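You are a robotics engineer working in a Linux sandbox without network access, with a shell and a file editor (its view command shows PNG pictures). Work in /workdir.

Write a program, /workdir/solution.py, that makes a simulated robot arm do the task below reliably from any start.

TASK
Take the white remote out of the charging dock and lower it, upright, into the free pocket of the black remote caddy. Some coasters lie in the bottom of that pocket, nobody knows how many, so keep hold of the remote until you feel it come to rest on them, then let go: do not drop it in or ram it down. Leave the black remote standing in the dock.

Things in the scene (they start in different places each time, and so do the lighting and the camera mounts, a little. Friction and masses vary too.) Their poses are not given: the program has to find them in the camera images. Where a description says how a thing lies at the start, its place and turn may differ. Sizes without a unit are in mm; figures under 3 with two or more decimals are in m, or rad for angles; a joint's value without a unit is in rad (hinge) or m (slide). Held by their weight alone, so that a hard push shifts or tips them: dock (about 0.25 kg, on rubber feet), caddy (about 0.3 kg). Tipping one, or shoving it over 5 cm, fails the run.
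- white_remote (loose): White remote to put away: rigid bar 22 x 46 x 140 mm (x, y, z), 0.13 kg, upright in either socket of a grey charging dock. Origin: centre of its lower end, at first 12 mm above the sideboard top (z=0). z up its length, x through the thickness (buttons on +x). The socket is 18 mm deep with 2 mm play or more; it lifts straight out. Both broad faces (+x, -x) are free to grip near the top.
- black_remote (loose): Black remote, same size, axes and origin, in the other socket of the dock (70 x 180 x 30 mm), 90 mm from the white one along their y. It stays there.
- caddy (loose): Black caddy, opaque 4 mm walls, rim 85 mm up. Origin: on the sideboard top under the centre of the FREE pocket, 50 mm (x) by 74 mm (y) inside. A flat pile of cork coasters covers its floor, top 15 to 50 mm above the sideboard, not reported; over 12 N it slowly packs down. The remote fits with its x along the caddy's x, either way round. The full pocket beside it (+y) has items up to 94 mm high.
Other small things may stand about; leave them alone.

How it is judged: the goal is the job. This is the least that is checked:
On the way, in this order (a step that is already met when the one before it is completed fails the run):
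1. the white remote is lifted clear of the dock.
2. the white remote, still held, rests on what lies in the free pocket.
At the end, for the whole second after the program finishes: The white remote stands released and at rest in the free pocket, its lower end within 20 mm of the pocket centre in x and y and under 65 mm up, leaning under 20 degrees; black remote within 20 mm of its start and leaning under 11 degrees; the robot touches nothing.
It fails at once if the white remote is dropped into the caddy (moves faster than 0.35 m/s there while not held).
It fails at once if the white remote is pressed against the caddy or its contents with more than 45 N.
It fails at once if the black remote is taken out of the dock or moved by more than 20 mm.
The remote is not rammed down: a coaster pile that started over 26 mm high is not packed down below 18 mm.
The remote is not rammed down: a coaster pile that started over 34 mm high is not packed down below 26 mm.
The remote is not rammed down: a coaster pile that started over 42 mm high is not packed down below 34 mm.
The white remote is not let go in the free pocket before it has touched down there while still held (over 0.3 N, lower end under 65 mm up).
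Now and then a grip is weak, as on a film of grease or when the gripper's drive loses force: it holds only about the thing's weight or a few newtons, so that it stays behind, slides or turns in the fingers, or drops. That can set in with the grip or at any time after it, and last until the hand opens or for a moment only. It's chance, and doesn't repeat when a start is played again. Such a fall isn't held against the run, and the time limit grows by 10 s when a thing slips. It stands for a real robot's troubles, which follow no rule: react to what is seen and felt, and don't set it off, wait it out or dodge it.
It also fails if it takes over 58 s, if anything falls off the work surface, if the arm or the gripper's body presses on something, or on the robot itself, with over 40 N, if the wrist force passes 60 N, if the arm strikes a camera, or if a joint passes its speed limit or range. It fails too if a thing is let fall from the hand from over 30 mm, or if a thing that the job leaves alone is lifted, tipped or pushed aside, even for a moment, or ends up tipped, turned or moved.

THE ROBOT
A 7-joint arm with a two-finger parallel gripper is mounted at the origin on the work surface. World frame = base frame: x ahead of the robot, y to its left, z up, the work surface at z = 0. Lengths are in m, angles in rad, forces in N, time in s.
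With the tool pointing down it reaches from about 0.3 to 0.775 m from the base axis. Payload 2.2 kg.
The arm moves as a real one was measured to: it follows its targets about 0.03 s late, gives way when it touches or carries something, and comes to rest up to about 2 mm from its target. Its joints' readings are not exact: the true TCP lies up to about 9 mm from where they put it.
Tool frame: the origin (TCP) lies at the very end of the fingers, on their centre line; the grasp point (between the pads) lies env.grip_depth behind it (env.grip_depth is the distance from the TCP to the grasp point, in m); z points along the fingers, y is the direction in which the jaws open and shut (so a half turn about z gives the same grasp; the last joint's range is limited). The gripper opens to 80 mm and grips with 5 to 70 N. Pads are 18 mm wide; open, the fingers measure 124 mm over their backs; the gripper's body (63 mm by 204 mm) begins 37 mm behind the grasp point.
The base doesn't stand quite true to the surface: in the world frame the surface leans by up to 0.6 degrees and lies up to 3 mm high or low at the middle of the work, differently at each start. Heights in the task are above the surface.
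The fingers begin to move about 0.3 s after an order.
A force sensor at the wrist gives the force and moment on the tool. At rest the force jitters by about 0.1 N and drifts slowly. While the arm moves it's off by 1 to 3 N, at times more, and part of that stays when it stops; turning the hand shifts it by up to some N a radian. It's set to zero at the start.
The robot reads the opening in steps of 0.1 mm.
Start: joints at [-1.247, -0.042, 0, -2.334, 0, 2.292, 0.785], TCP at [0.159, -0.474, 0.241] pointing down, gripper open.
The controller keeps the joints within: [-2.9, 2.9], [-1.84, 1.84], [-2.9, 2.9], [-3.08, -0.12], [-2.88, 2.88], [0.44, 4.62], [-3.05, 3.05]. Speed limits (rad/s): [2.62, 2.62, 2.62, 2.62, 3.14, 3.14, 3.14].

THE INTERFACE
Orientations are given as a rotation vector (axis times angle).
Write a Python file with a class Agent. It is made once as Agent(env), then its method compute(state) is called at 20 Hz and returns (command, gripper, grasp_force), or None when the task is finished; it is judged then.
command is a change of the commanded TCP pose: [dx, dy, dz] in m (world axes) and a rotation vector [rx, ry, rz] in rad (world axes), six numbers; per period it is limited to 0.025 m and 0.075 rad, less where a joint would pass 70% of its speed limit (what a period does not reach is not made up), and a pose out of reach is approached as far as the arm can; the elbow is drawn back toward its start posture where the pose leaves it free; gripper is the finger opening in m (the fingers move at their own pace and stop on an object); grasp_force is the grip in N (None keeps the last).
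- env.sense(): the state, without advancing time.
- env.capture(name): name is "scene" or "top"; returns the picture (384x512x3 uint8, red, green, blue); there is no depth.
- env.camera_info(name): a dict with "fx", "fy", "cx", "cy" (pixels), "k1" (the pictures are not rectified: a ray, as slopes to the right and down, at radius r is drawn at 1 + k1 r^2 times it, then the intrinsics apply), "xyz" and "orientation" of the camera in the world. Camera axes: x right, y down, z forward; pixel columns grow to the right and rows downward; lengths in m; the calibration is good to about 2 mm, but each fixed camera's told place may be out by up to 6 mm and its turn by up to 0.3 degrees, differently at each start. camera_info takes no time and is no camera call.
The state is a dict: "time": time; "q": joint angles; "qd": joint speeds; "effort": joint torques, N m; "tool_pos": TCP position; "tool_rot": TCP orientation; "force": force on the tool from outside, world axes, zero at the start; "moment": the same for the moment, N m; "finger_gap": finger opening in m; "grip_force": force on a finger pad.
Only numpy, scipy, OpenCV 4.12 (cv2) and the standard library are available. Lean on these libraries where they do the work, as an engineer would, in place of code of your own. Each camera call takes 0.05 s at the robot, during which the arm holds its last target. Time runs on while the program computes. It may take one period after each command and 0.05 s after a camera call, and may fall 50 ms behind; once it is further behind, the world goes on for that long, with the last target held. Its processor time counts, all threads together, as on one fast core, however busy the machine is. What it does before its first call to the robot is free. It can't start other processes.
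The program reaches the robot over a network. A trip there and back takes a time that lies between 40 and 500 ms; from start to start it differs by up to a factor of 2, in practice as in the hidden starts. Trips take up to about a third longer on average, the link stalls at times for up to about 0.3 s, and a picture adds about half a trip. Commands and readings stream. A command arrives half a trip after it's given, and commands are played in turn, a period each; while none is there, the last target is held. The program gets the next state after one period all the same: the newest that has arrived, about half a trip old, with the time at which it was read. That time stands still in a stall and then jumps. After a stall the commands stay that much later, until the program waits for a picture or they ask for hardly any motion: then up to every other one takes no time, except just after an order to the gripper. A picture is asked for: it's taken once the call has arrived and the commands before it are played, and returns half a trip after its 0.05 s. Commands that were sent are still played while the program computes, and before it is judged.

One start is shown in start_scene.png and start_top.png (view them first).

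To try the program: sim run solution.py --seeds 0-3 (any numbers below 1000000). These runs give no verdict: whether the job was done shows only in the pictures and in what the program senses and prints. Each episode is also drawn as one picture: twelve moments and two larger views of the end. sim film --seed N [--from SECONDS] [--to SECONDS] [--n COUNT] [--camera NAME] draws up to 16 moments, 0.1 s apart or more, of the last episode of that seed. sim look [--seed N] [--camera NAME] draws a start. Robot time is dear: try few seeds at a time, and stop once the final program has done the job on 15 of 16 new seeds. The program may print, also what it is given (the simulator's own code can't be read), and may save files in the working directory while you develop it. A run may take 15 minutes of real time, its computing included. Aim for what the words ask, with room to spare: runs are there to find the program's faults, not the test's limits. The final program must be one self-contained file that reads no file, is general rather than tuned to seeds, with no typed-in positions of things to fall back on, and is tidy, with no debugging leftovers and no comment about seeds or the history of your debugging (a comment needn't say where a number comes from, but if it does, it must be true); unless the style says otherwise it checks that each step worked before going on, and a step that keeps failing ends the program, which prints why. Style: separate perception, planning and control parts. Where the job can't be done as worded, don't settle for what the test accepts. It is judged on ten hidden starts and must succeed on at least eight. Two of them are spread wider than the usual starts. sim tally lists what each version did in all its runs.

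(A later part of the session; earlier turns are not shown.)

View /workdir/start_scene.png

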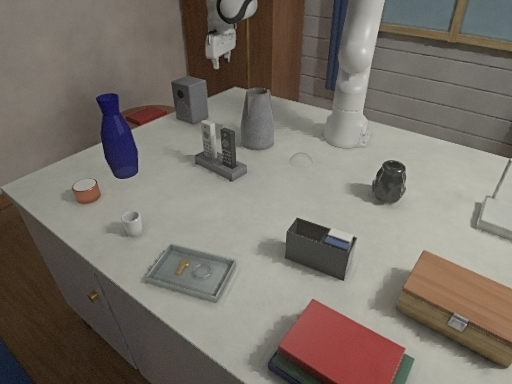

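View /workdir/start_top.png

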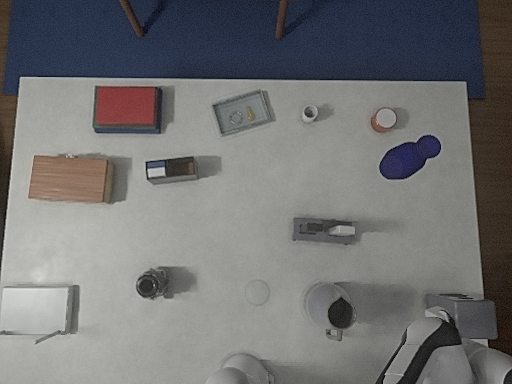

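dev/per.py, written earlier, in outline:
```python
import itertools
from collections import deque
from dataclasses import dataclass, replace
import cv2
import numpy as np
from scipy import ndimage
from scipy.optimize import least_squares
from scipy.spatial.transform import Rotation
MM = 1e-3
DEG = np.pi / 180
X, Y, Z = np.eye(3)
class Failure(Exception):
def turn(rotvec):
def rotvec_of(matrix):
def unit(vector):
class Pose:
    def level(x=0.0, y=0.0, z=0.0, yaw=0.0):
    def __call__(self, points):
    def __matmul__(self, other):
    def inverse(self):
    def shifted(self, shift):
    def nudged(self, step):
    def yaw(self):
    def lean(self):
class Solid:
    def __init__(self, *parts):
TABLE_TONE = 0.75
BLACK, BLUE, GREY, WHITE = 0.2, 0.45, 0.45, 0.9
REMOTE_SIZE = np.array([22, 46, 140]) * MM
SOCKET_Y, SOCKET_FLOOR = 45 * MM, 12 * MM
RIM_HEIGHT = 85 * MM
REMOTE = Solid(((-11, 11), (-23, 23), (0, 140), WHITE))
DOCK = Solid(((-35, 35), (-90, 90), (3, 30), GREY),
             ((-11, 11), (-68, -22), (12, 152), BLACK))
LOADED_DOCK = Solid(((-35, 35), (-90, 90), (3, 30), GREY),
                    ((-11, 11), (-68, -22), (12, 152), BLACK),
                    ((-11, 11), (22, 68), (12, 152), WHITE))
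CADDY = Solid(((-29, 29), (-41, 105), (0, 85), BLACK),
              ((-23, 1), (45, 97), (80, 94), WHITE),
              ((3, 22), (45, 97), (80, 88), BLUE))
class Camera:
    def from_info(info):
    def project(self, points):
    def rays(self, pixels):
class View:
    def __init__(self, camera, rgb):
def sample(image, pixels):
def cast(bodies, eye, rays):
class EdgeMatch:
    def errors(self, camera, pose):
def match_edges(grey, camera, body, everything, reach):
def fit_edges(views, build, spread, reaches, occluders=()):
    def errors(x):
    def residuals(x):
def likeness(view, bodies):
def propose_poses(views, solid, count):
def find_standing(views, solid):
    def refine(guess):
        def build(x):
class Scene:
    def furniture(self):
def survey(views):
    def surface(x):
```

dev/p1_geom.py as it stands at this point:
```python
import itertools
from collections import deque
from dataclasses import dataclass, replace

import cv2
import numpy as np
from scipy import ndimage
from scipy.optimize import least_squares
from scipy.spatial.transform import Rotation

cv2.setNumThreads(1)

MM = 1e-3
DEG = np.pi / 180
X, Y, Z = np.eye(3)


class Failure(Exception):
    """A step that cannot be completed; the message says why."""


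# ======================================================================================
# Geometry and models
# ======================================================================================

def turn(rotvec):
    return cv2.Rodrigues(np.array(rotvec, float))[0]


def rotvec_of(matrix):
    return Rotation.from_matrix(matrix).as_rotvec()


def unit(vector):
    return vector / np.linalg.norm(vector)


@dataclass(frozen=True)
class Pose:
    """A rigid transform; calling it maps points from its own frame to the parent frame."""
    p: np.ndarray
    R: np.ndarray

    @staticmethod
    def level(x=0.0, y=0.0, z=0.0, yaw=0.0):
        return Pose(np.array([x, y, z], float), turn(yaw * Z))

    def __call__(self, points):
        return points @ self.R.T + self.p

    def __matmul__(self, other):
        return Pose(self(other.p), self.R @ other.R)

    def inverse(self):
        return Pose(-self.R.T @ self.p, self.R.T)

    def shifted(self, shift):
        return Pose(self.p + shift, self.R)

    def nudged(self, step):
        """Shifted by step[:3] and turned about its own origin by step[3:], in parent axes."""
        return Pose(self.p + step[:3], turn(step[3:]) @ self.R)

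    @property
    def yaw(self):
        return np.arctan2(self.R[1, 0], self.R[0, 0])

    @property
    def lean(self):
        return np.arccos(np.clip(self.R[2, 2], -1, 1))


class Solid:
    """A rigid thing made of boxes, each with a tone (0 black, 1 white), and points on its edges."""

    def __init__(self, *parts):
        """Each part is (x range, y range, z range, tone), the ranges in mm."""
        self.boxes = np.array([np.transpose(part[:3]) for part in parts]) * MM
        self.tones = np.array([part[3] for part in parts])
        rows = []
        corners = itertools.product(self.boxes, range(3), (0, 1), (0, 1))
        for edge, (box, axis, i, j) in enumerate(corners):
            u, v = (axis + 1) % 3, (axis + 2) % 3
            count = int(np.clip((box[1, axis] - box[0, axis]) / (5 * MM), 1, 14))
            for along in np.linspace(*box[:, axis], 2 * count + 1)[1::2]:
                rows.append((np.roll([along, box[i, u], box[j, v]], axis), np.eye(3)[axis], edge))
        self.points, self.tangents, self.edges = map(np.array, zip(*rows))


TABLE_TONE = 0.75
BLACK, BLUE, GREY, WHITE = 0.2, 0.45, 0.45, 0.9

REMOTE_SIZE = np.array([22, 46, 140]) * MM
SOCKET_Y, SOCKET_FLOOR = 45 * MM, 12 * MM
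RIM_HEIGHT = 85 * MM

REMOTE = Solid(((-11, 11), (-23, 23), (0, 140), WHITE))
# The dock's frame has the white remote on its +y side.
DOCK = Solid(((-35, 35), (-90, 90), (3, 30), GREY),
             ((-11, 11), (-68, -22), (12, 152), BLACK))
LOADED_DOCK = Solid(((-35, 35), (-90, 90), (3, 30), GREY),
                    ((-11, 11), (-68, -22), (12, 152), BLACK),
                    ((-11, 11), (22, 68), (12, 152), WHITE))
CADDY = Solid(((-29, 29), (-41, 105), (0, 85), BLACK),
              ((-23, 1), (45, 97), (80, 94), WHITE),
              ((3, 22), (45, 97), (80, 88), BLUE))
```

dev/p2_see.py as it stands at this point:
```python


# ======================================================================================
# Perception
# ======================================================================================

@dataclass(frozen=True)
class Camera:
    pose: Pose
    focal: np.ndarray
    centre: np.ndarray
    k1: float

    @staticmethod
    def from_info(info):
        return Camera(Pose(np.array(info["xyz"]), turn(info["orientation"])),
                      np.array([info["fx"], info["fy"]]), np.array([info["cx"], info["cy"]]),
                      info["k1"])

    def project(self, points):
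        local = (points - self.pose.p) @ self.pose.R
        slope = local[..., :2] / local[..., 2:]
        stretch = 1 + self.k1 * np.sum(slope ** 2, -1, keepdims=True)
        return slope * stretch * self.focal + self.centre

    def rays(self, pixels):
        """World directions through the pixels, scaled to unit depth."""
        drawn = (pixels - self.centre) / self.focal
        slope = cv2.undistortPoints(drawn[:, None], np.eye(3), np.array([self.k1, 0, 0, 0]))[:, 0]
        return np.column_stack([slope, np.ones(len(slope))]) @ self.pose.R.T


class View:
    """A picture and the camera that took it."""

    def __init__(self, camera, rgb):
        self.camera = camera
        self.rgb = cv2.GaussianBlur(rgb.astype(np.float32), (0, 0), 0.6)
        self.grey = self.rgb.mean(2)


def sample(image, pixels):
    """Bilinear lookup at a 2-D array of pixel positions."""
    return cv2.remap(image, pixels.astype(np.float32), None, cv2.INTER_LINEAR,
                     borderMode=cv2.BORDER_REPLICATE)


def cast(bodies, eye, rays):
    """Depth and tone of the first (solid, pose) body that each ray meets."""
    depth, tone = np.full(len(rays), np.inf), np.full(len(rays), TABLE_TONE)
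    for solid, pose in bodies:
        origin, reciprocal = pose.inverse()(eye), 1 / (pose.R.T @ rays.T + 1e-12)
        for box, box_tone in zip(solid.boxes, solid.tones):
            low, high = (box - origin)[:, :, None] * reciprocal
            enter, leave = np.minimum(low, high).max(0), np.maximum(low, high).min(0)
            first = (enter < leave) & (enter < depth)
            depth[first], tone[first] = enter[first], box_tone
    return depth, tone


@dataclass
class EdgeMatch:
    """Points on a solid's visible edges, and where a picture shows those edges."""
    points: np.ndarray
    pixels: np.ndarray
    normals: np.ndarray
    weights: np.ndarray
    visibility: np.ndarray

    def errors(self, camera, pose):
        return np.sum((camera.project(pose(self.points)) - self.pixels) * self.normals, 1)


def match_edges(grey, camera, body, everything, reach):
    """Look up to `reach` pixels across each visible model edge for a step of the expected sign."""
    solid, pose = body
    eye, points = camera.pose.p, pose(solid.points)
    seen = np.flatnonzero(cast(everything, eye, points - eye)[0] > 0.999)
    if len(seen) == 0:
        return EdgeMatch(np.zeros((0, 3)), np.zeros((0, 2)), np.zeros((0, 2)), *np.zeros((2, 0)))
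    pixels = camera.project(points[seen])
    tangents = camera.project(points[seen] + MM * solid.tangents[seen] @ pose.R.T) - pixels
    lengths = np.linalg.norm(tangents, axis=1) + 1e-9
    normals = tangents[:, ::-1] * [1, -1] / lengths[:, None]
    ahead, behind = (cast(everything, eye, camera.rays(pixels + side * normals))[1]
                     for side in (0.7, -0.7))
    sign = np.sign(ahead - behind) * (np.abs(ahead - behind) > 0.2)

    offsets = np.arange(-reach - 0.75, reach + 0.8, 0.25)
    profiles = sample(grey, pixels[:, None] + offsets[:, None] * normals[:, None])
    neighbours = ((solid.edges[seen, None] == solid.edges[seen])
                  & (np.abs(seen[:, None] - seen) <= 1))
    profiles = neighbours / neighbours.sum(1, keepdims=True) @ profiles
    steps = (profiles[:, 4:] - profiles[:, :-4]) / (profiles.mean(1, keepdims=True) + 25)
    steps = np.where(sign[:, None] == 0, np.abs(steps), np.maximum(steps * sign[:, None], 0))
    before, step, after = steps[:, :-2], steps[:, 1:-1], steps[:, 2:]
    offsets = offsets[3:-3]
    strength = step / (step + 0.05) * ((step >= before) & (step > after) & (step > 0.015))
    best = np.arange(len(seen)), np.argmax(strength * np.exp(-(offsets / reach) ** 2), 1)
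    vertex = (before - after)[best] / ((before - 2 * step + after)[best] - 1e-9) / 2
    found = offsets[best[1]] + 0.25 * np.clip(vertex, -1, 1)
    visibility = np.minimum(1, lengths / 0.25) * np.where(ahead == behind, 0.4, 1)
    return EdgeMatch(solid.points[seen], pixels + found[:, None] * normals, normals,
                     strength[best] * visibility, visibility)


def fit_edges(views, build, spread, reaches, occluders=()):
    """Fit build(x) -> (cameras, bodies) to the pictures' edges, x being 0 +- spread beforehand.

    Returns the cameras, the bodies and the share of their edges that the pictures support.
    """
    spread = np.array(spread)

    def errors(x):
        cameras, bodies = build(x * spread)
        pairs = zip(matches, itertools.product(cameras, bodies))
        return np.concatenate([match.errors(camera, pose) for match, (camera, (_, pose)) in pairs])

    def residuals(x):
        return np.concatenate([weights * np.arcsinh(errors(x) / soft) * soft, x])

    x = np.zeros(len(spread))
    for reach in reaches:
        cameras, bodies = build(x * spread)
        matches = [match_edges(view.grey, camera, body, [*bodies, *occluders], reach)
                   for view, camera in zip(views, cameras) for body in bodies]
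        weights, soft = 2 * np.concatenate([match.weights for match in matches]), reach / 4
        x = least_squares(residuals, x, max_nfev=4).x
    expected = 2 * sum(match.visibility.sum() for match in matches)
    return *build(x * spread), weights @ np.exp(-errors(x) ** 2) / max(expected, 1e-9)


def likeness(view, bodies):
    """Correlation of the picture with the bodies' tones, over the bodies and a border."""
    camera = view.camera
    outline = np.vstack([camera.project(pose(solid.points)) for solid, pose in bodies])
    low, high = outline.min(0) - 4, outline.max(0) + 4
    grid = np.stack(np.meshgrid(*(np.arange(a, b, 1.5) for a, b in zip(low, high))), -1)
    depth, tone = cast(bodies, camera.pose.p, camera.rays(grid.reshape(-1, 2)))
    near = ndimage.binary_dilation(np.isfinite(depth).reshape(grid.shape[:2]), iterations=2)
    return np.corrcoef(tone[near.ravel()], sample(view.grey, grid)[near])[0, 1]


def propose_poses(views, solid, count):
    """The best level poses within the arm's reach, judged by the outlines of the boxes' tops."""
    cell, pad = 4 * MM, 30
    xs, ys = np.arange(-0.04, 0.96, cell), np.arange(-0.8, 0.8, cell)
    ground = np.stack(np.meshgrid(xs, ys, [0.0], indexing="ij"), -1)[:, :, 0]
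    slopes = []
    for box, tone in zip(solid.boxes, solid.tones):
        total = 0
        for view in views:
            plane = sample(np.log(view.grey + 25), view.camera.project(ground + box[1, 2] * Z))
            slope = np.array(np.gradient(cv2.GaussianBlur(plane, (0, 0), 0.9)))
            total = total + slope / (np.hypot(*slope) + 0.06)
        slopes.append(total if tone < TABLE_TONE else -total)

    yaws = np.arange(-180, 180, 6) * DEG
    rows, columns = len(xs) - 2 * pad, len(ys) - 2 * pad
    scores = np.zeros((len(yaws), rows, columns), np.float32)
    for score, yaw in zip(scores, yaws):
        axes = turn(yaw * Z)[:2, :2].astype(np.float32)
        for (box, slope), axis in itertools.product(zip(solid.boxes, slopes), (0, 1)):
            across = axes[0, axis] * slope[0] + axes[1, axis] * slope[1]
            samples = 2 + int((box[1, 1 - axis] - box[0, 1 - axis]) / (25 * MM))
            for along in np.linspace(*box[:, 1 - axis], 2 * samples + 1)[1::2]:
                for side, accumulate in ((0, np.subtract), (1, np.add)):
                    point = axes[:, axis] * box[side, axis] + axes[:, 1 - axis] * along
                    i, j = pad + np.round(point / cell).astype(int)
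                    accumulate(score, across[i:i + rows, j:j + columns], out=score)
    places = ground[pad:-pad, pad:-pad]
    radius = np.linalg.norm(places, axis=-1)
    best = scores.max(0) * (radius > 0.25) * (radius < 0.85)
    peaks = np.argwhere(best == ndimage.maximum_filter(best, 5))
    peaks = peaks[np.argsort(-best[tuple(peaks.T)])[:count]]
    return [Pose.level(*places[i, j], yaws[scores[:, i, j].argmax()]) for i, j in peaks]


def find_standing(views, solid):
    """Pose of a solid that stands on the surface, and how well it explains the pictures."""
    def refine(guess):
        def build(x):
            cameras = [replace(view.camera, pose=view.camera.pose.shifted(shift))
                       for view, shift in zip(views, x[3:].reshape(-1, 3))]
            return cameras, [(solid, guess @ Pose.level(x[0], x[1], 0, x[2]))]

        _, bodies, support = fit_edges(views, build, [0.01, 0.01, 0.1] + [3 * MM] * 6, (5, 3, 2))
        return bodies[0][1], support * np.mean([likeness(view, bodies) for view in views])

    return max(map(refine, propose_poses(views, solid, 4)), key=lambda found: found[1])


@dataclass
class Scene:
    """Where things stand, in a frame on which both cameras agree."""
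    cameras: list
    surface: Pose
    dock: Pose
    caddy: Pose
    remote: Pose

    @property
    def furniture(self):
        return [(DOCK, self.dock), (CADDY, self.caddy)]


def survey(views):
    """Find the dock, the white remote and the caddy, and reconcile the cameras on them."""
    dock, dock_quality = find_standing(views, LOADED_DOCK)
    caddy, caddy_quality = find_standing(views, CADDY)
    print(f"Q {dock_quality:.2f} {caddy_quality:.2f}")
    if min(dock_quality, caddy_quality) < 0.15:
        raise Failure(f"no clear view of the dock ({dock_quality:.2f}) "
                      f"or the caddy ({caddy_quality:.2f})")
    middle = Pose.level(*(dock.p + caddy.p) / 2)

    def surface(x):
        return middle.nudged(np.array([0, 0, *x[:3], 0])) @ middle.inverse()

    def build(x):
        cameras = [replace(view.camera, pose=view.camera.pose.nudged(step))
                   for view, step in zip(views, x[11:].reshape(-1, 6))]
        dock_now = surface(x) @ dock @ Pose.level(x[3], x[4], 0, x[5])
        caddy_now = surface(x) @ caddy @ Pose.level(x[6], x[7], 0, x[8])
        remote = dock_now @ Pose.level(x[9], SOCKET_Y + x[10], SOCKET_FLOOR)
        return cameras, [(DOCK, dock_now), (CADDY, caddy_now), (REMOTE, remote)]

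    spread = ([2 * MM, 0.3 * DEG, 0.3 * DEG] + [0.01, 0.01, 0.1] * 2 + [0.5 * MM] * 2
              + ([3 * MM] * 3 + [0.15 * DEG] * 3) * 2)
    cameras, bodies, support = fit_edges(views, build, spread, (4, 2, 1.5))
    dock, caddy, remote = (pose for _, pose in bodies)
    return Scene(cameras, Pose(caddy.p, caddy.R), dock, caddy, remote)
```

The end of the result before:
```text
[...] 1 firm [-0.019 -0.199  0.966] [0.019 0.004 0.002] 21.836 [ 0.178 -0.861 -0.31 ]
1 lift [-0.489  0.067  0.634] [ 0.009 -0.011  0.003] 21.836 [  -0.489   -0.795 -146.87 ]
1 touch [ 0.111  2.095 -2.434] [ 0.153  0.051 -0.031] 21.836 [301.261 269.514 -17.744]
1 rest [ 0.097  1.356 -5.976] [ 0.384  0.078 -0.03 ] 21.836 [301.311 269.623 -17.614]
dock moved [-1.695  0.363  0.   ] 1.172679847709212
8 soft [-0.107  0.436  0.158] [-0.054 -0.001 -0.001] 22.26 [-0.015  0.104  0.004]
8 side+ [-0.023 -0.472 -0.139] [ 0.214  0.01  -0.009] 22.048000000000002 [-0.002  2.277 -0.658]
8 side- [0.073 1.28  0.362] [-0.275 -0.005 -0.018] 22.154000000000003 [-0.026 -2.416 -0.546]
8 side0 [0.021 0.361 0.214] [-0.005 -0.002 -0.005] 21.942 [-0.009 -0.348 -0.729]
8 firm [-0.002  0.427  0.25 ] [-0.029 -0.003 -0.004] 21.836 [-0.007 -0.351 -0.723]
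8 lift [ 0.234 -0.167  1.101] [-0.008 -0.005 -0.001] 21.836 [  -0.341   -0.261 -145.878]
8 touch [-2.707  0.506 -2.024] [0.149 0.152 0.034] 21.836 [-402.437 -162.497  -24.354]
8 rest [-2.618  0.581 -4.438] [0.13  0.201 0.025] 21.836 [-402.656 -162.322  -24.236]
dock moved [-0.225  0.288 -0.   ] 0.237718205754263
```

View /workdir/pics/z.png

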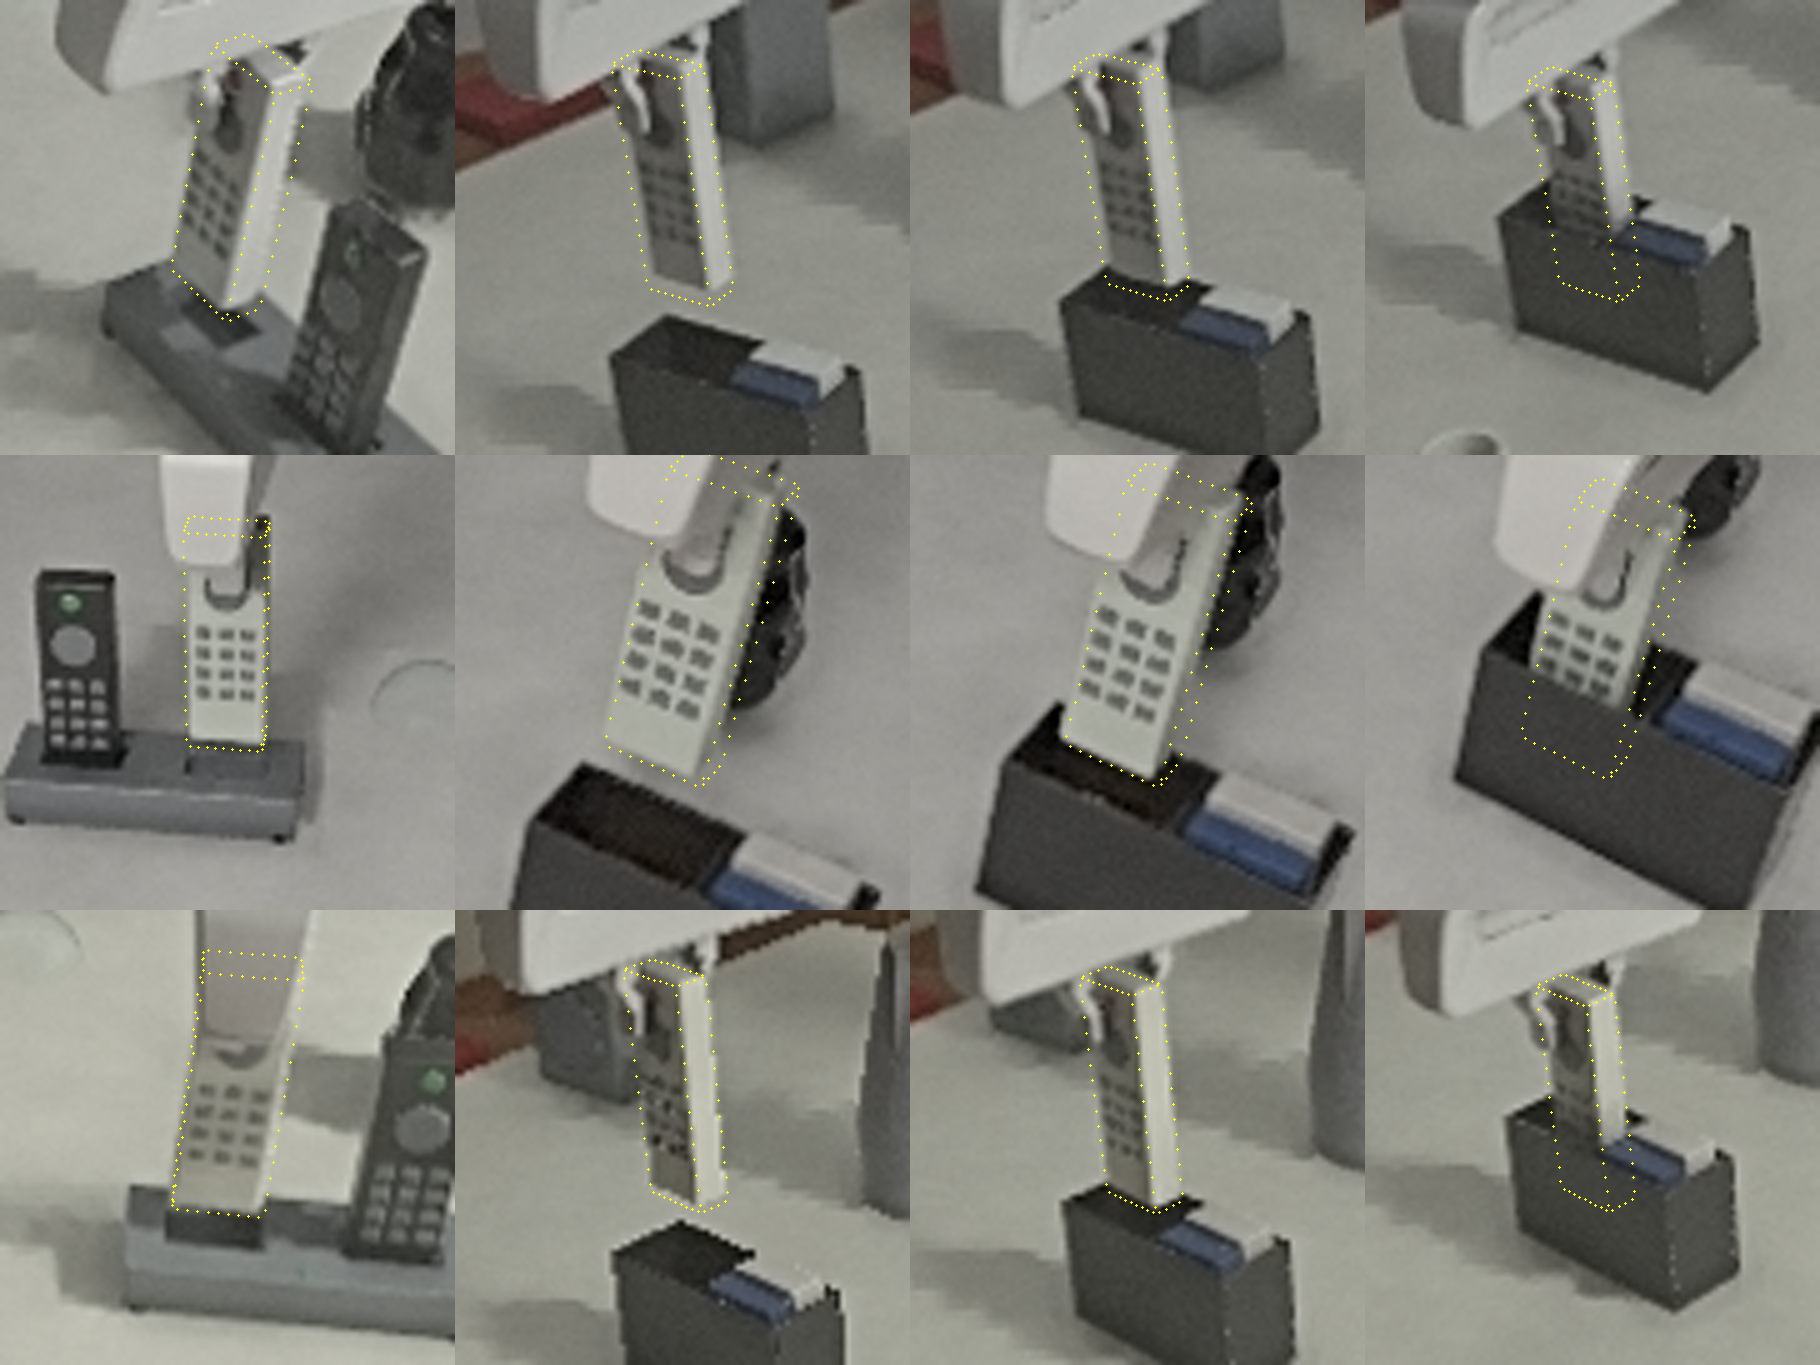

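```bash
cd /workdir; cat > dev/t8.py <<'E'
import sys,pickle,time; sys.path.insert(0,'dev')
from per import *
np.set_printoptions(precision=4,suppress=True,linewidth=200)
L=[(0,.333,0),(0,0,-90),(0,.316,90),(.0825,0,90),(-.0825,.384,-90),(0,0,90),(.088,0,90)]
def fk(q):
    T=Pose.level()
    for (a,d,al),x in zip(L,q): T=T@Pose(a*X,turn(al*DEG*X))@Pose.level(z=d,yaw=x)
    return T
d=pickle.load(open('data/e0.pkl','rb'))
for tag,tp,st in d['log'][::90]:
    r=fk(st['q']).inverse()@Pose(st['tool_pos'],turn(st['tool_rot'])); print(st['q'],r.p,rotvec_of(r.R))
# remote face layout
ims=[]
for s in (1,8,9,14):
    d=pickle.load(open(f'data/d{s}.pkl','rb'))
    V=[View(Camera.from_info(d['info'][n]),d['img'][n][0]) for n in('scene','top')]
    sc=survey(V); r=sc.remote
    if r.R[0,0]<0: r=r@Pose.level(yaw=np.pi)
    Yg,Zg=np.meshgrid(np.arange(-30,30,.2),np.arange(150,-10,-.2))
    im=cv2.remap(np.mean(d['img']['scene'],0).astype(np.uint8),sc.cameras[0].project(r(np.stack([Yg*0+11.5,Yg,Zg],-1)*MM)).astype(np.float32),None,cv2.INTER_CUBIC)[...,::-1].copy()
    for k in range(0,141,10):
        for j in range(-20,21,10): cv2.circle(im,((j+30)*5,(150-k)*5),2 if k%50==0 else 1,(0,255,255),-1)
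    ims.append(im)
cv2.imwrite('pics/z.png',np.hstack(ims))
E
python3 dev/t8.py
```

View /workdir/pics/z.png

```text
[-1.2471 -0.0425  0.0001 -2.3357 -0.      2.2923  0.7854] [-0.     -0.      0.2192] [ 0.     -0.     -0.7854]
[-0.0209 -0.0145  0.4543 -2.0694  0.0079  2.0545  1.1657] [-0.     -0.      0.2192] [ 0.     -0.     -0.7854]
[ 0.3452  0.302   0.0867 -2.2416 -0.0472  2.5402  0.1318] [-0.     -0.      0.2192] [ 0.      0.     -0.7854]
[ 0.4158  0.2972  0.0184 -2.2471 -0.0118  2.5429  0.108 ] [ 0.     -0.      0.2192] [ 0.      0.     -0.7854]
[ 0.4256  0.0251  0.0086 -2.133  -0.003   2.1624  0.1011] [-0.     -0.      0.2192] [ 0.      0.     -0.7854]
[-0.3287  0.4103 -0.1016 -1.8267  0.0523  2.2317 -1.4128] [0.     0.     0.2192] [-0.      0.     -0.7854]
[-0.4044  0.4656 -0.0181 -1.8493  0.0127  2.3104 -1.3877] [ 0.     -0.      0.2192] [-0.      0.     -0.7854]
[-0.4158  0.4985 -0.006  -1.855   0.0056  2.3502 -1.3836] [ 0.     -0.      0.2192] [-0.      0.     -0.7854]
Q 0.38 0.47
Q 0.30 0.54
Q 0.39 0.49
Q 0.41 0.53
```

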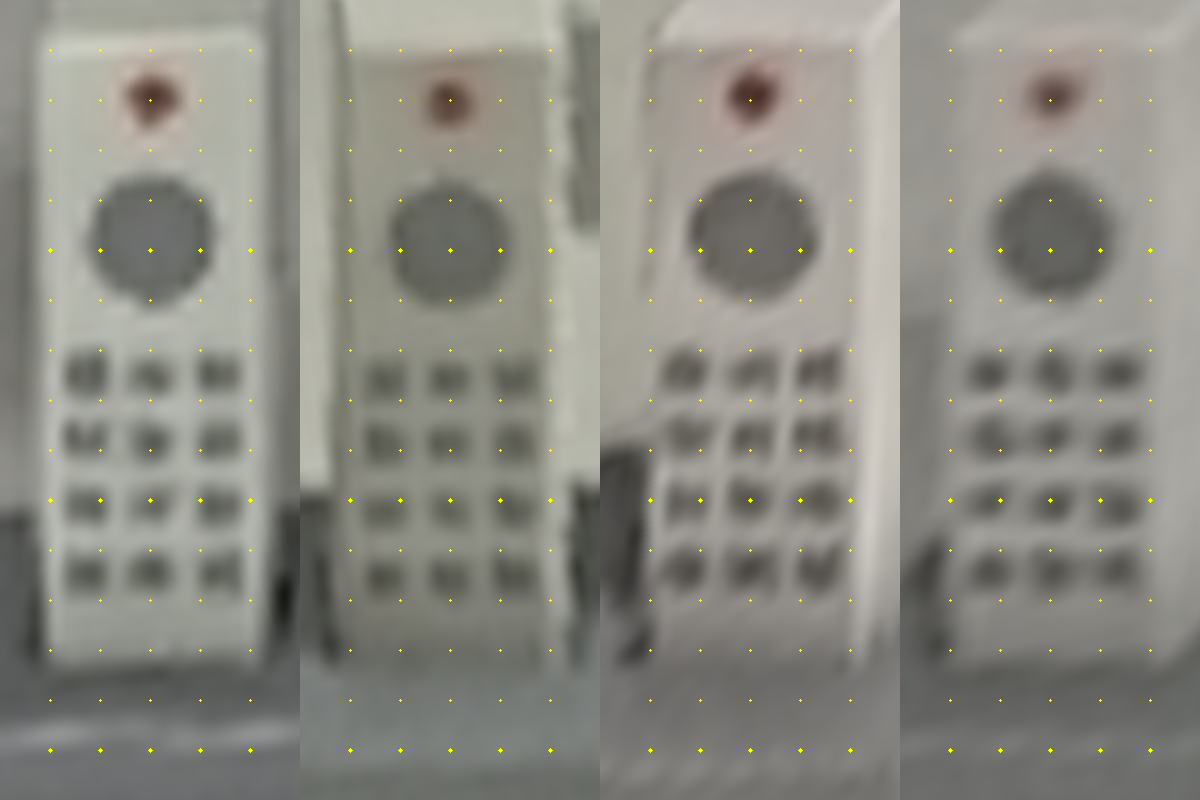

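```bash
cd /workdir; cat >> dev/p1_geom.py <<'E'


def hand_solid(gap):
    """The fingers and the gripper's body in the tool frame."""
    inner = gap / 2 / MM
    return Solid(((-9, 9), (inner, inner + 12), (-20, 0), WHITE),
                 ((-9, 9), (-inner - 12, -inner), (-20, 0), WHITE),
                 ((-11, 11), (inner, inner + 22), (-46, -20), WHITE),
                 ((-11, 11), (-inner - 22, -inner), (-46, -20), WHITE),
                 ((-32, 32), (-102, 102), (-135, -46), WHITE))
E
python3 - <<'E'
import re
p='/workdir/dev/p1_geom.py'; s=open(p).read()
s=s.replace('''class Failure(Exception):
    """A step that cannot be completed; the message says why."""
''','''class Failure(Exception):
    """The job cannot be completed; the message says why."""


class Setback(Exception):
    """A step went wrong in a way that a fresh look and a fresh grip may put right."""
''').replace("from collections import deque\n","")
s=s.replace('''        self.points, self.tangents, self.edges = map(np.array, zip(*rows))
''','''        self.points, self.tangents, self.edges = map(np.array, zip(*rows))

    def contains(self, points, margin=0.0):
        low, high = self.boxes[:, :1] - margin, self.boxes[:, 1:] + margin
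        return np.all((points > low) & (points < high), -1).any(0)
''')
open(p,'w').write(s)
p='/workdir/dev/p2_see.py'; s=open(p).read()
s=s[:s.index('@dataclass\nclass Scene')]
s=s.replace("propose_poses(views, solid, 4)","propose_poses(views, solid, 8)")
s+='''class Perception:
    """Keeps the poses of the dock, the caddy and the white remote, in a frame on which both
    cameras agree. Pictures come as a list: the scene camera's, then the top camera's."""

    def __init__(self, cameras, pictures):
        self.cameras = cameras
        views = self.views(pictures)
        dock, dock_quality = find_standing(views, LOADED_DOCK)
        caddy, caddy_quality = find_standing(views, CADDY)
        print(f"match of the dock {dock_quality:.2f}, of the caddy {caddy_quality:.2f}")
        if min(dock_quality, caddy_quality) < 0.16:
            raise Failure("the dock or the caddy is not clearly seen")
        middle = Pose.level(*(dock.p + caddy.p) / 2)

        def build(x):
            surface = middle.nudged(np.array([0, 0, *x[:3], 0])) @ middle.inverse()
            dock_now = surface @ dock @ Pose.level(x[3], x[4], 0, x[5])
            caddy_now = surface @ caddy @ Pose.level(x[6], x[7], 0, x[8])
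            remote = dock_now @ Pose.level(x[9], SOCKET_Y + x[10], SOCKET_FLOOR)
            return ([replace(camera, pose=camera.pose.nudged(step))
                     for camera, step in zip(cameras, x[11:].reshape(-1, 6))],
                    [(DOCK, dock_now), (CADDY, caddy_now), (REMOTE, remote)])

        spread = ([2 * MM, 0.3 * DEG, 0.3 * DEG] + [0.01, 0.01, 0.1] * 2 + [0.5 * MM] * 2
                  + ([3 * MM] * 3 + [0.15 * DEG] * 3) * 2)
        self.cameras, bodies, _ = fit_edges(views, build, spread, (4, 2, 1.5))
        self.dock, self.caddy, self.remote = (pose for _, pose in bodies)
        self.first_views = self.views(pictures)

    def views(self, pictures):
        return [View(camera, picture) for camera, picture in zip(self.cameras, pictures)]

    @property
    def furniture(self):
        return [(DOCK, self.dock), (CADDY, self.caddy)]

    def held_remote(self, picture, tool, gap, expected):
        """Pose of the remote in the hand, which it may have slid or turned in; None if unseen.

        The hand hides it from the top camera, so only the scene camera is used.
        """
        views = self.views([picture])
        occluders = [(hand_solid(gap), tool), *self.furniture]
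        pads, jaw = tool(-9 * MM * Z), tool.R[:, 1]

        def refine(slide, swing):
            def build(x):
                pivot = Pose(pads, np.eye(3))
                step = np.r_[x[:3] - (slide + x[3]) * Z, (swing + x[4]) * jaw + x[5:]]
                return self.cameras[:1], [(REMOTE, pivot.nudged(step) @ pivot.inverse() @ expected)]

            spread = [2 * MM] * 3 + [5 * MM, 3 * DEG] + [0.3 * DEG] * 3
            _, bodies, support = fit_edges(views, build, spread, (4, 2, 1.5), occluders)
            return bodies[0][1], support * (1 if slide == swing == 0 else 0.85)

        pose, support = max((refine(slide * MM, swing * DEG)
                             for slide in (0, 12, 24) for swing in (0, -12, 12)),
                            key=lambda found: found[1])
        print(f"held {support:.2f}", (expected.inverse() @ pose).p.round(4) * 1e3, (rotvec_of(expected.R.T @ pose.R) / DEG).round(1))
        return pose if support > 0.2 else None
'''
open(p,'w').write(s)
E
cat > dev/p3_plan.py <<'E'


# ======================================================================================
# Planning
# ======================================================================================

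# Modified Denavit-Hartenberg rows (a, d, twist in degrees), then the TCP on the last link.
LINKS = [Pose(a * X, turn(twist * DEG * X)) @ Pose.level(z=d) for a, d, twist in (
    (0, 0.333, 0), (0, 0, -90), (0, 0.316, 90), (0.0825, 0, 90), (-0.0825, 0.384, -90),
    (0, 0, 90), (0.088, 0, 90))]
TCP = Pose.level(z=0.2192, yaw=-np.pi / 4)
JOINT_RANGE = np.array([[-2.9, -1.84, -2.9, -3.08, -2.88, 0.44, -3.05],
                        [2.9, 1.84, 2.9, -0.12, 2.88, 4.62, 3.05]])
JOINT_MARGIN = 0.15

OPEN_GAP = 80 * MM
GRIP_FROM_TOP = 24 * MM
APPROACH = 55 * MM
TRANSIT_HEIGHT = 0.33
HOVER_HEIGHT = RIM_HEIGHT + 40 * MM
BLACK_TOP = SOCKET_FLOOR + REMOTE_SIZE[2]


def forward(q):
    pose = Pose.level()
    for link, angle in zip(LINKS, q):
        pose = pose @ link @ Pose.level(yaw=angle)
    return pose @ TCP


def inverse(goal, seed=None):
    """Joint angles with the elbow up that reach the goal well inside their ranges, or None."""
    def residuals(q):
        pose = forward(q)
        return np.r_[(pose.p - goal.p) * 3, (pose.R - goal.R).ravel(), 0.02 * q[2], 0.005 * q[4]]

    low, high = JOINT_RANGE[0] + JOINT_MARGIN, JOINT_RANGE[1] - JOINT_MARGIN
    if seed is None:
        seed = np.array([np.arctan2(goal.p[1], goal.p[0]), 0.2, 0, -2.1, 0, 2.3, 0])
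        twist = forward(seed).R.T @ goal.R
        seed[6] = np.arctan2(twist[1, 0] - twist[0, 1], twist[0, 0] + twist[1, 1])
    fit = least_squares(residuals, np.clip(seed, low + 0.01, high - 0.01), bounds=(low, high),
                        max_nfev=25, ftol=1e-3)
    return fit.x if np.linalg.norm(fit.fun[:12]) < 3e-3 else None


def eased(duration):
    """Path parameters from 0 to 1, one for each control period, with a soft start and stop."""
    count = max(2, int(np.ceil(duration / PERIOD)))
    return (1 - np.cos(np.linspace(0, np.pi, count + 1)[1:])) / 2


def duration(distance, angle, speed, turn_speed, acceleration):
    """Time that an eased move takes at the given peak speeds and peak acceleration."""
    return max(np.pi / 2 * distance / speed, np.pi / 2 * angle / turn_speed,
               np.pi * np.sqrt((distance + 0.15 * angle) / 2 / acceleration))


def line_path(start, goal, speed, acceleration):
    step = np.r_[goal.p - start.p, rotvec_of(goal.R @ start.R.T)]
    time = duration(np.linalg.norm(step[:3]), np.linalg.norm(step[3:]), speed, 0.7, acceleration)
    return [start.nudged(step * s) for s in eased(time)]


def swing_path(start, goal, q, speed, acceleration):
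    """A long move: even in the joints, so that the wrist winds the right way, and in height."""
    first, last = inverse(start, q), inverse(goal)
    if first is None or last is None:
        raise Failure("a pose on the way is out of the arm's reach")
    time = duration(np.linalg.norm(goal.p - start.p), np.abs(last - first).max(), speed, 1.3,
                    acceleration)
    path = []
    for s in eased(time)[:-1]:
        pose = forward(first + s * (last - first))
        path.append(at_height(pose, start.p[2] + s * (goal.p[2] - start.p[2])))
    return [*path, goal]


def at_height(pose, z):
    return pose.shifted((z - pose.p[2]) * Z)


def tilt(tool):
    """Angle between the fingers and straight down."""
    return np.pi - tool.lean


@dataclass
class GraspPlan:
    pick: Pose      # the tool, gripping the remote where it is
    seat: Pose      # the remote, upright on the surface under the pocket's centre


def plan_grasp(perception, grip_depth, q):
    """Choose how to grip the remote so that it can be both picked up and stood in the pocket."""
    remote, caddy = perception.remote, perception.caddy
    hand = hand_solid(OPEN_GAP)
    options = []
    for quarter, angle, half in itertools.product(range(4), range(-75, 76, 15), range(2)):
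        axes = turn(quarter * np.pi / 2 * Z) @ turn(np.pi * X) @ turn(angle * DEG * Y)
        grip = Pose((REMOTE_SIZE[2] - GRIP_FROM_TOP) * Z + grip_depth * axes[:, 2], axes)
        plan = GraspPlan(remote @ grip, caddy @ Pose.level(yaw=half * np.pi))
        tilts = np.array([tilt(plan.pick), abs(angle) * DEG])
        if tilts[0] < 62 * DEG:
            options.append((tilts @ tilts + 0.3 * (quarter % 2 == 0), plan, grip))

    best_cost, best = np.inf, None
    for cost, plan, grip in sorted(options, key=lambda option: option[0]):
        if cost > best_cost:
            break
        if any(solid.contains(pose.inverse()(plan.pick(hand.points)), 3 * MM).any()
               for solid, pose in perception.furniture):
            continue
        joints = [inverse(plan.pick), inverse(plan.seat.shifted(30 * MM * Z) @ grip)]
        if any(angles is None for angles in joints):
            continue
        cost += 0.01 * np.abs(joints[0] - q).max() + 0.03 * np.abs(joints[1] - joints[0]).max()
        if cost < best_cost:
            best_cost, best = cost, plan
    if best is None:
        raise Failure("the remote lies where the hand cannot take hold of it")
    return best


def carry_height(perception, start, goal, q):
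    """Height of the remote's lower end on the way: no more than what stands there calls for."""
    black = perception.dock(-SOCKET_Y * Y)
    nearest = min(np.linalg.norm((pose.p - black)[:2]) for pose in swing_path(start, goal, q, 1, 2))
    low_is_clear = nearest > 80 * MM and max(tilt(start), tilt(goal)) < 10 * DEG
    return HOVER_HEIGHT if low_is_clear else BLACK_TOP + 35 * MM
E
cat > dev/p4_ctl.py <<'E'


# ======================================================================================
# Control
# ======================================================================================

STIFFNESS = 1700.0      # N/m by which the arm gives way
SOFT_GRIP, FIRM_GRIP = 5.0, 40.0
TOUCH_FORCE = 3.5


class Arm:
    """Motion and touch primitives. Each is a generator of commands, one for each period."""

    def __init__(self, env):
        self.env = env
        self.state = env.sense()
        self.target = self.tool
        self.gap_order, self.grip_order = OPEN_GAP, SOFT_GRIP
        self.holding = False
        self.lag = 0.0

    @property
    def tool(self):
        return Pose(np.array(self.state["tool_pos"]), turn(self.state["tool_rot"]))

    @property
    def time(self):
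        return self.state["time"]

    @property
    def gap(self):
        return self.state["finger_gap"]

    def capture(self, name):
        """Take a picture; the wait for it is also a measure of the link's delay."""
        before = self.env.sense()["time"]
        picture = self.env.capture(name)
        self.state = self.env.sense()
        self.lag = min(self.lag or np.inf, max(self.time - before, 2 * PERIOD))
        return picture

    def step(self, pose=None):
        pose = pose or self.target
        command = np.r_[pose.p - self.target.p, rotvec_of(pose.R @ self.target.R.T)]
        self.target = pose
        yield command, self.gap_order, self.grip_order
        if self.holding and self.gap < REMOTE_SIZE[0] / 2:
            self.holding = False
            raise Setback("the remote slipped out of the fingers")

    def wait(self, seconds):
        """Hold still; returns the distinct readings that arrived meanwhile."""
        end, readings = self.time + seconds, {}
        while self.time < end:
            yield from self.step()
            readings[self.time] = self.state
        return list(readings.values())

    def settle(self):
        """Wait until the commands given have been played and the arm stands still."""
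        yield from self.wait(self.lag)
        deadline = self.time + 1.0
        while self.time < deadline and (np.abs(self.state["qd"]).max() > 0.02
                                        or np.linalg.norm(self.tool.p - self.target.p) > 6 * MM):
            yield from self.step()

    def wrench(self):
        """Mean force and moment at rest."""
        readings = yield from self.wait(0.14)
        return tuple(np.mean([state[key] for state in readings], 0) for key in ("force", "moment"))

    def follow(self, path):
        for pose in path:
            yield from self.step(pose)

    def move(self, goal, speed=0.25, acceleration=0.8):
        yield from self.follow(line_path(self.target, goal, speed, acceleration))

    def swing(self, goal, speed=0.6, acceleration=1.2):
        """A long move, made good if the controller had to cut some of its steps short."""
        for _ in range(3):
            path = swing_path(self.target, goal, self.state["q"], speed, acceleration)
            yield from self.follow(path)
            yield from self.settle()
            if (np.linalg.norm(self.tool.p - goal.p) < 5 * MM
                    and np.linalg.norm(rotvec_of(self.tool.R @ goal.R.T)) < 1.5 * DEG):
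                return
            print("resync", self.tool.p - goal.p, rotvec_of(self.tool.R @ goal.R.T))
            self.target = self.tool
        raise Failure("the arm does not arrive where it is sent")

    def probe(self, direction, distance, speed, max_lead):
        """From rest, advance until something pushes back; returns whether something did.

        The target never leads the last reading by more than max_lead, which bounds the force
        however late the readings come. On contact the push is eased to about the remote's weight.
        """
        rest, _ = yield from self.wrench()
        start, slack = self.target.p, self.target.p - self.tool.p
        pace = 0.0
        while (left := distance - (self.target.p - start) @ direction) > 1e-6:
            lead = (self.target.p - self.tool.p - slack) @ direction
            pace = min(pace + speed / 4, speed * max(0, 1 - lead / max_lead))
            yield from self.step(self.target.shifted(min(left, pace * PERIOD) * direction))
            if (rest - self.state["force"]) @ direction > TOUCH_FORCE or left <= pace * PERIOD:
                yield from self.settle()
                force, _ = yield from self.wrench()
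                push = (rest - force) @ direction
                if push > 0.8 * TOUCH_FORCE:
                    yield from self.move(self.target.shifted((2.0 - push) / STIFFNESS * direction))
                    return True
                pace = 0.0
        return False

    def close(self, force):
        """Close the fingers until they stop, on something or on each other."""
        self.gap_order, self.grip_order = 0.0, force
        deadline = self.time + self.lag + 2.0
        yield from self.wait(self.lag + 0.3)
        while self.time < deadline:
            before = self.gap
            yield from self.wait(0.09)
            if abs(self.gap - before) < 0.3 * MM and self.gap < OPEN_GAP - 5 * MM:
                return

    def open(self, gap):
        self.holding = False
        self.gap_order = gap
        deadline = self.time + self.lag + 2.5
        while self.gap < gap - 3 * MM:
            if self.time > deadline:
                raise Failure("the fingers do not open")
            yield from self.step()

    def centre_grip(self, free_moment):
        """Give way along the jaws until a softly held thing no longer pulls the hand sideways."""
        for _ in range(5):
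            _, moment = yield from self.wrench()
            pull = (free_moment - moment) @ self.tool.R[:, 0]
            print(f"pull {pull:.2f} gap {self.gap*1e3:.1f}")
            if abs(pull) < 0.13:
                return
            yield from self.move(self.target.shifted(np.sign(pull) * 2 * MM * self.target.R[:, 1]))
            yield from self.settle()
E
cat > dev/p5_task.py <<'E'


# ======================================================================================
# The task
# ======================================================================================

CAMERAS = ("scene", "top")
ATTEMPTS = 4
PILE_HEIGHTS = 15 * MM, 50 * MM


class Agent:
    def __init__(self, env):
        self.env = env
        self.arm = Arm(env)
        self.home = self.arm.tool
        self.perception = None
        self.in_hand = None         # the remote in the tool frame
        self.commands = self.run()

    def compute(self, state):
        self.arm.state = state
        try:
            return next(self.commands, None)
        except Failure as failure:
            print(f"giving up: {failure}")
            return None

    def report(self, message):
        print(f"{self.arm.time:5.1f} s  {message}")

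    def look(self):
        return [self.arm.capture(name) for name in CAMERAS]

    def run(self):
        cameras = [Camera.from_info(self.env.camera_info(name)) for name in CAMERAS]
        self.perception = Perception(cameras, self.look())
        try:
            plan = plan_grasp(self.perception, self.env.grip_depth, self.arm.state["q"])
            yield from self.pick(plan)
            yield from self.carry(plan)
            yield from self.set_down(plan)
        except Setback as setback:
            self.report(setback)
        yield from self.withdraw()
        self.look()

    def pick(self, plan):
        arm, ahead = self.arm, plan.pick.R[:, 2]
        before = plan.pick.shifted(-APPROACH * ahead)
        yield from arm.move(at_height(arm.target, TRANSIT_HEIGHT), 0.3, 1.2)
        yield from arm.swing(at_height(before, TRANSIT_HEIGHT))
        yield from arm.move(before, 0.3, 1.2)
        yield from arm.settle()
        if (yield from arm.probe(ahead, APPROACH, 0.08, 14 * MM)):
            if (plan.pick.p - arm.tool.p) @ ahead > 12 * MM:
                raise Setback("the hand met something on its way to the remote")
        _, free_moment = yield from arm.wrench()
        yield from arm.close(SOFT_GRIP)
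        width = REMOTE_SIZE @ np.abs(self.perception.remote.R.T @ plan.pick.R[:, 1])
        if abs(arm.gap - width) > 8 * MM:
            raise Setback(f"the fingers closed to {arm.gap / MM:.0f} mm, not on the remote")
        yield from arm.centre_grip(free_moment)
        arm.grip_order, arm.holding = FIRM_GRIP, True
        yield from arm.wait(arm.lag + 0.35)
        self.in_hand = Pose(arm.tool.p, plan.pick.R).inverse() @ self.perception.remote
        self.report("remote gripped")

    def carry(self, plan):
        arm = self.arm
        over = self.tool_for(plan, HOVER_HEIGHT)
        height = carry_height(self.perception, arm.target, over, arm.state["q"])
        high = self.tool_for(plan, height)
        yield from arm.move(arm.target.shifted(35 * MM * Z), 0.08, 0.4)
        yield from arm.settle()
        self.check_hold()
        yield from arm.move(at_height(arm.target, high.p[2]), 0.25, 0.6)
        yield from arm.swing(high, 0.4, 0.7)
        self.check_hold()
        yield from arm.move(self.tool_for(plan, RIM_HEIGHT + 12 * MM), 0.2, 0.6)
        yield from arm.settle()
        self.check_hold()

    def tool_for(self, plan, height):
        """Tool pose that holds the remote upright over the pocket's centre at this height."""
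        return plan.seat.shifted(height * Z) @ self.in_hand.inverse()

    def check_hold(self):
        arm = self.arm
        picture = arm.capture("scene")
        seen = self.perception.held_remote(picture, arm.tool, arm.gap, arm.tool @ self.in_hand)
        if seen is not None:
            self.in_hand = arm.tool.inverse() @ seen

    def set_down(self, plan):
        arm = self.arm
        yield from arm.move(self.tool_for(plan, RIM_HEIGHT + 8 * MM), 0.05, 0.4)
        yield from arm.settle()
        touched = yield from arm.probe(-Z, 30 * MM, 0.04, 8 * MM)
        if not touched:
            touched = yield from arm.probe(-Z, 75 * MM, 0.016, 5.5 * MM)
        height = (plan.seat.inverse() @ arm.tool @ self.in_hand).p[2]
        self.report(f"touched {touched} at {height / MM:.0f} mm")
        yield from arm.settle()
        yield from arm.open(arm.gap + 30 * MM)

    def withdraw(self):
        arm = self.arm
        yield from arm.move(arm.target.shifted(-APPROACH * arm.target.R[:, 2]), 0.15)
        arm.gap_order = OPEN_GAP
        yield from arm.move(at_height(arm.target, TRANSIT_HEIGHT), 0.3, 1.2)
        yield from arm.swing(at_height(self.home, TRANSIT_HEIGHT))
E
sed -i 's/^MM = 1e-3/PERIOD = 0.05\nMM = 1e-3/' dev/p1_geom.py
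cat > dev/harness.py <<'E'

# ---- development harness: logging and injected faults ----
import pickle as _pk, os as _os, json as _js, time as _t
_Base = Agent
class _Env:
    def __init__(s, env): s._e=env; s.pics=[]; s.grip_depth=env.grip_depth
    def sense(s): return s._e.sense()
    def camera_info(s,n): return s._e.camera_info(n)
    def capture(s,n):
        im=s._e.capture(n); s.pics.append((n,im,s._e.sense())); return im
class Agent(_Base):
    def __init__(s, env):
        s._cfg=_js.load(open('/workdir/dev/cfg.json')); s._log=[]; s._t0=None; s._done=False; s._tb=None
        s._rng=np.random.default_rng(int(abs(env.camera_info('top')['xyz'][0])*1e7))
        super().__init__(_Env(env))
    def compute(s, st):
        try: c=super().compute(st)
        except Exception:
            import traceback; print(traceback.format_exc()); c=None
        s._log.append((st,s.arm.target.p,s.arm.gap_order,s.arm.grip_order,s.arm.holding))
        if c is None:
            _pk.dump(dict(log=s._log,pics=s.env.pics,info={n:s.env.camera_info(n) for n in CAMERAS}),open('/workdir/data/run_%s.pkl'%s._cfg['name'],'wb'))
            return None
        drop=s._cfg.get('drop')
        if drop is not None:
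            if s._t0 is None and s.arm.holding: s._t0=st['time']
            if s._t0 is not None and not s._done and st['time']>s._t0+drop:
                s._tb=s._tb or st['time']
                if st['time']<s._tb+s._cfg.get('len',.3): return c[0],s._cfg.get('gap',.026),c[2]
                s._done=True
        return c
E
cat > dev/go.sh <<'E'
#!/bin/bash
# usage: go.sh tag "seed[:extra json]" ...
cd /workdir; cat dev/p1_geom.py dev/p2_see.py dev/p3_plan.py dev/p4_ctl.py dev/p5_task.py > solution.py; cat solution.py dev/harness.py > dev/logged.py
tag=$1; shift
for a in "$@"; do s=${a%%:*}; x=""; [[ $a == *:* ]] && x=",${a#*:}"
echo "{\"name\":\"${tag}_$s\"$x}" > dev/cfg.json; sim run dev/logged.py --seeds $s | grep -v -e '^1 run' -e 'printed:' | sed 's/(forces smoothed.*limit)//'; done
E
chmod +x dev/go.sh; time dev/go.sh a 2 3 4 5 6 7
```

```text
seed 2: ran (36.05 s, 1.12 s of it while the program computed)
  peaks : {'wrist_N': 7.15, 'joint_speed': 0.5}
    match of the dock 0.35, of the caddy 0.43
    resync [-0.04762367 -0.08216464  0.00044595] [ 0.00246385  0.00320794 -0.18613993]
    pull -0.12 gap 22.4
     13.3 s  remote gripped
    held 0.60 [0.1 0.3 3.6] [ 0.8  0.1 -0.1]
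    held 0.61 [-2.1  1.4  0.4] [ 0.4  0.1 -0.1]
    held 0.67 [-0.6  1.9 -0.2] [ 1.1  0.1 -0.1]
     27.3 s  touched True at 41 mm
    resync [ 1.04400563e-03  7.00052639e-05 -4.21531190e-04] [-0.00148991  0.00879236  0.18390541]
seed 2 drawn, picture: /workdir/pics/film_46_2.png
seed 3: ran (29.99 s, 1.06 s of it while the program computed)
  peaks : {'wrist_N': 3.78, 'joint_speed': 0.4}
    match of the dock 0.38, of the caddy 0.48
    pull -0.12 gap 23.0
     10.1 s  remote gripped
    held 0.47 [ 1.6 -1.8  4.1] [-0.1 -0.  -0. ]
    held 0.60 [-2.3  7.5 -4.2] [ 2.6  0.1 -0.1]
    held 0.64 [-0.1  2.4 -1.9] [ 0.9  0.  -0.1]
     22.8 s  touched True at 36 mm
seed 3 drawn, picture: /workdir/pics/film_47_3.png
seed 4: ran (30.37 s, 1.09 s of it while the program computed)
  peaks : {'wrist_N': 3.92, 'joint_speed': 0.33}
    match of the dock 0.40, of the caddy 0.58
    resync [-0.04053684 -0.06729053  0.00024281] [ 0.0034859  -0.00014499 -0.04997159]
    pull -0.06 gap 22.3
     13.0 s  remote gripped
    held 0.64 [ 0.2 -0.6  3.1] [ 0.2  0.1 -0.1]
    held 0.58 [-3.   4.5  2.8] [ 2.   0.1 -0.1]
    held 0.68 [-0.1  0.4 -0.2] [ 0.4  0.  -0.1]
     22.0 s  touched True at 54 mm
    resync [0.01236874 0.0103998  0.00033058] [0.00149251 0.01350684 0.41883196]
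seed 4 drawn, picture: /workdir/pics/film_48_4.png
seed 5: ran (33.43 s, 1.07 s of it while the program computed)
  peaks : {'wrist_N': 4.52, 'joint_speed': 0.37}
    match of the dock 0.44, of the caddy 0.53
    pull -0.08 gap 22.5
     11.4 s  remote gripped
    held 0.68 [ 1.6 -0.8  3.9] [ 0.1  0.  -0. ]
    held 0.42 [-3.2  4.7 -5.4] [ 1.   0.1 -0.1]
    held 0.54 [-0.4  0.  -0.8] [-0.4  0.  -0.1]
     25.6 s  touched True at 33 mm
seed 5 drawn, picture: /workdir/pics/film_49_5.png
seed 6: ran (38.12 s, 1.08 s of it while the program computed)
  peaks : {'wrist_N': 7.64, 'joint_speed': 0.39}
    match of the dock 0.25, of the caddy 0.53
    resync [-0.06306463 -0.12675391 -0.00049174] [-0.00229782  0.00187767 -0.02809645]
    pull -0.05 gap 22.0
     13.6 s  remote gripped
    held 0.50 [ 0.3 -0.9  3.2] [0.5 0.  0. ]
    held 0.61 [-3.1  4.   4.7] [ 1.2  0.1 -0.1]
    held 0.71 [-0.2 -0.2 -0.4] [-0. -0. -0.]
     29.2 s  touched True at 28 mm
    resync [-0.00029609  0.00116991  0.00098417] [-0.0041844   0.0066223   0.39883642]
seed 6 drawn, picture: /workdir/pics/film_50_6.png
seed 7: ran (35.28 s, 1.07 s of it while the program computed)
  peaks : {'wrist_N': 3.92, 'joint_speed': 0.36}
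    match of the dock 0.47, of the caddy 0.54
    resync [-0.00058481 -0.00025701 -0.00043951] [ 0.00294414 -0.00181799 -0.36566087]
    pull 0.13 gap 22.9
    pull 0.02 gap 22.5
     12.8 s  remote gripped
    held 0.68 [ 2.2 -1.7  3.5] [-0.7 -0.  -0. ]
    held 0.57 [ 0.4  0.  -4. ] [ 0.4 -0.   0.1]
    held 0.55 [ 0.3 -2.6 -0.8] [-2.2 -0.   0. ]
     26.3 s  touched True at 44 mm
    resync [0.05051443 0.10149188 0.0010146 ] [0.00166398 0.01310058 0.55741503]
seed 7 drawn, picture: /workdir/pics/film_51_7.png

real	1m43.467s
user	0m0.140s
sys	0m0.028s
```

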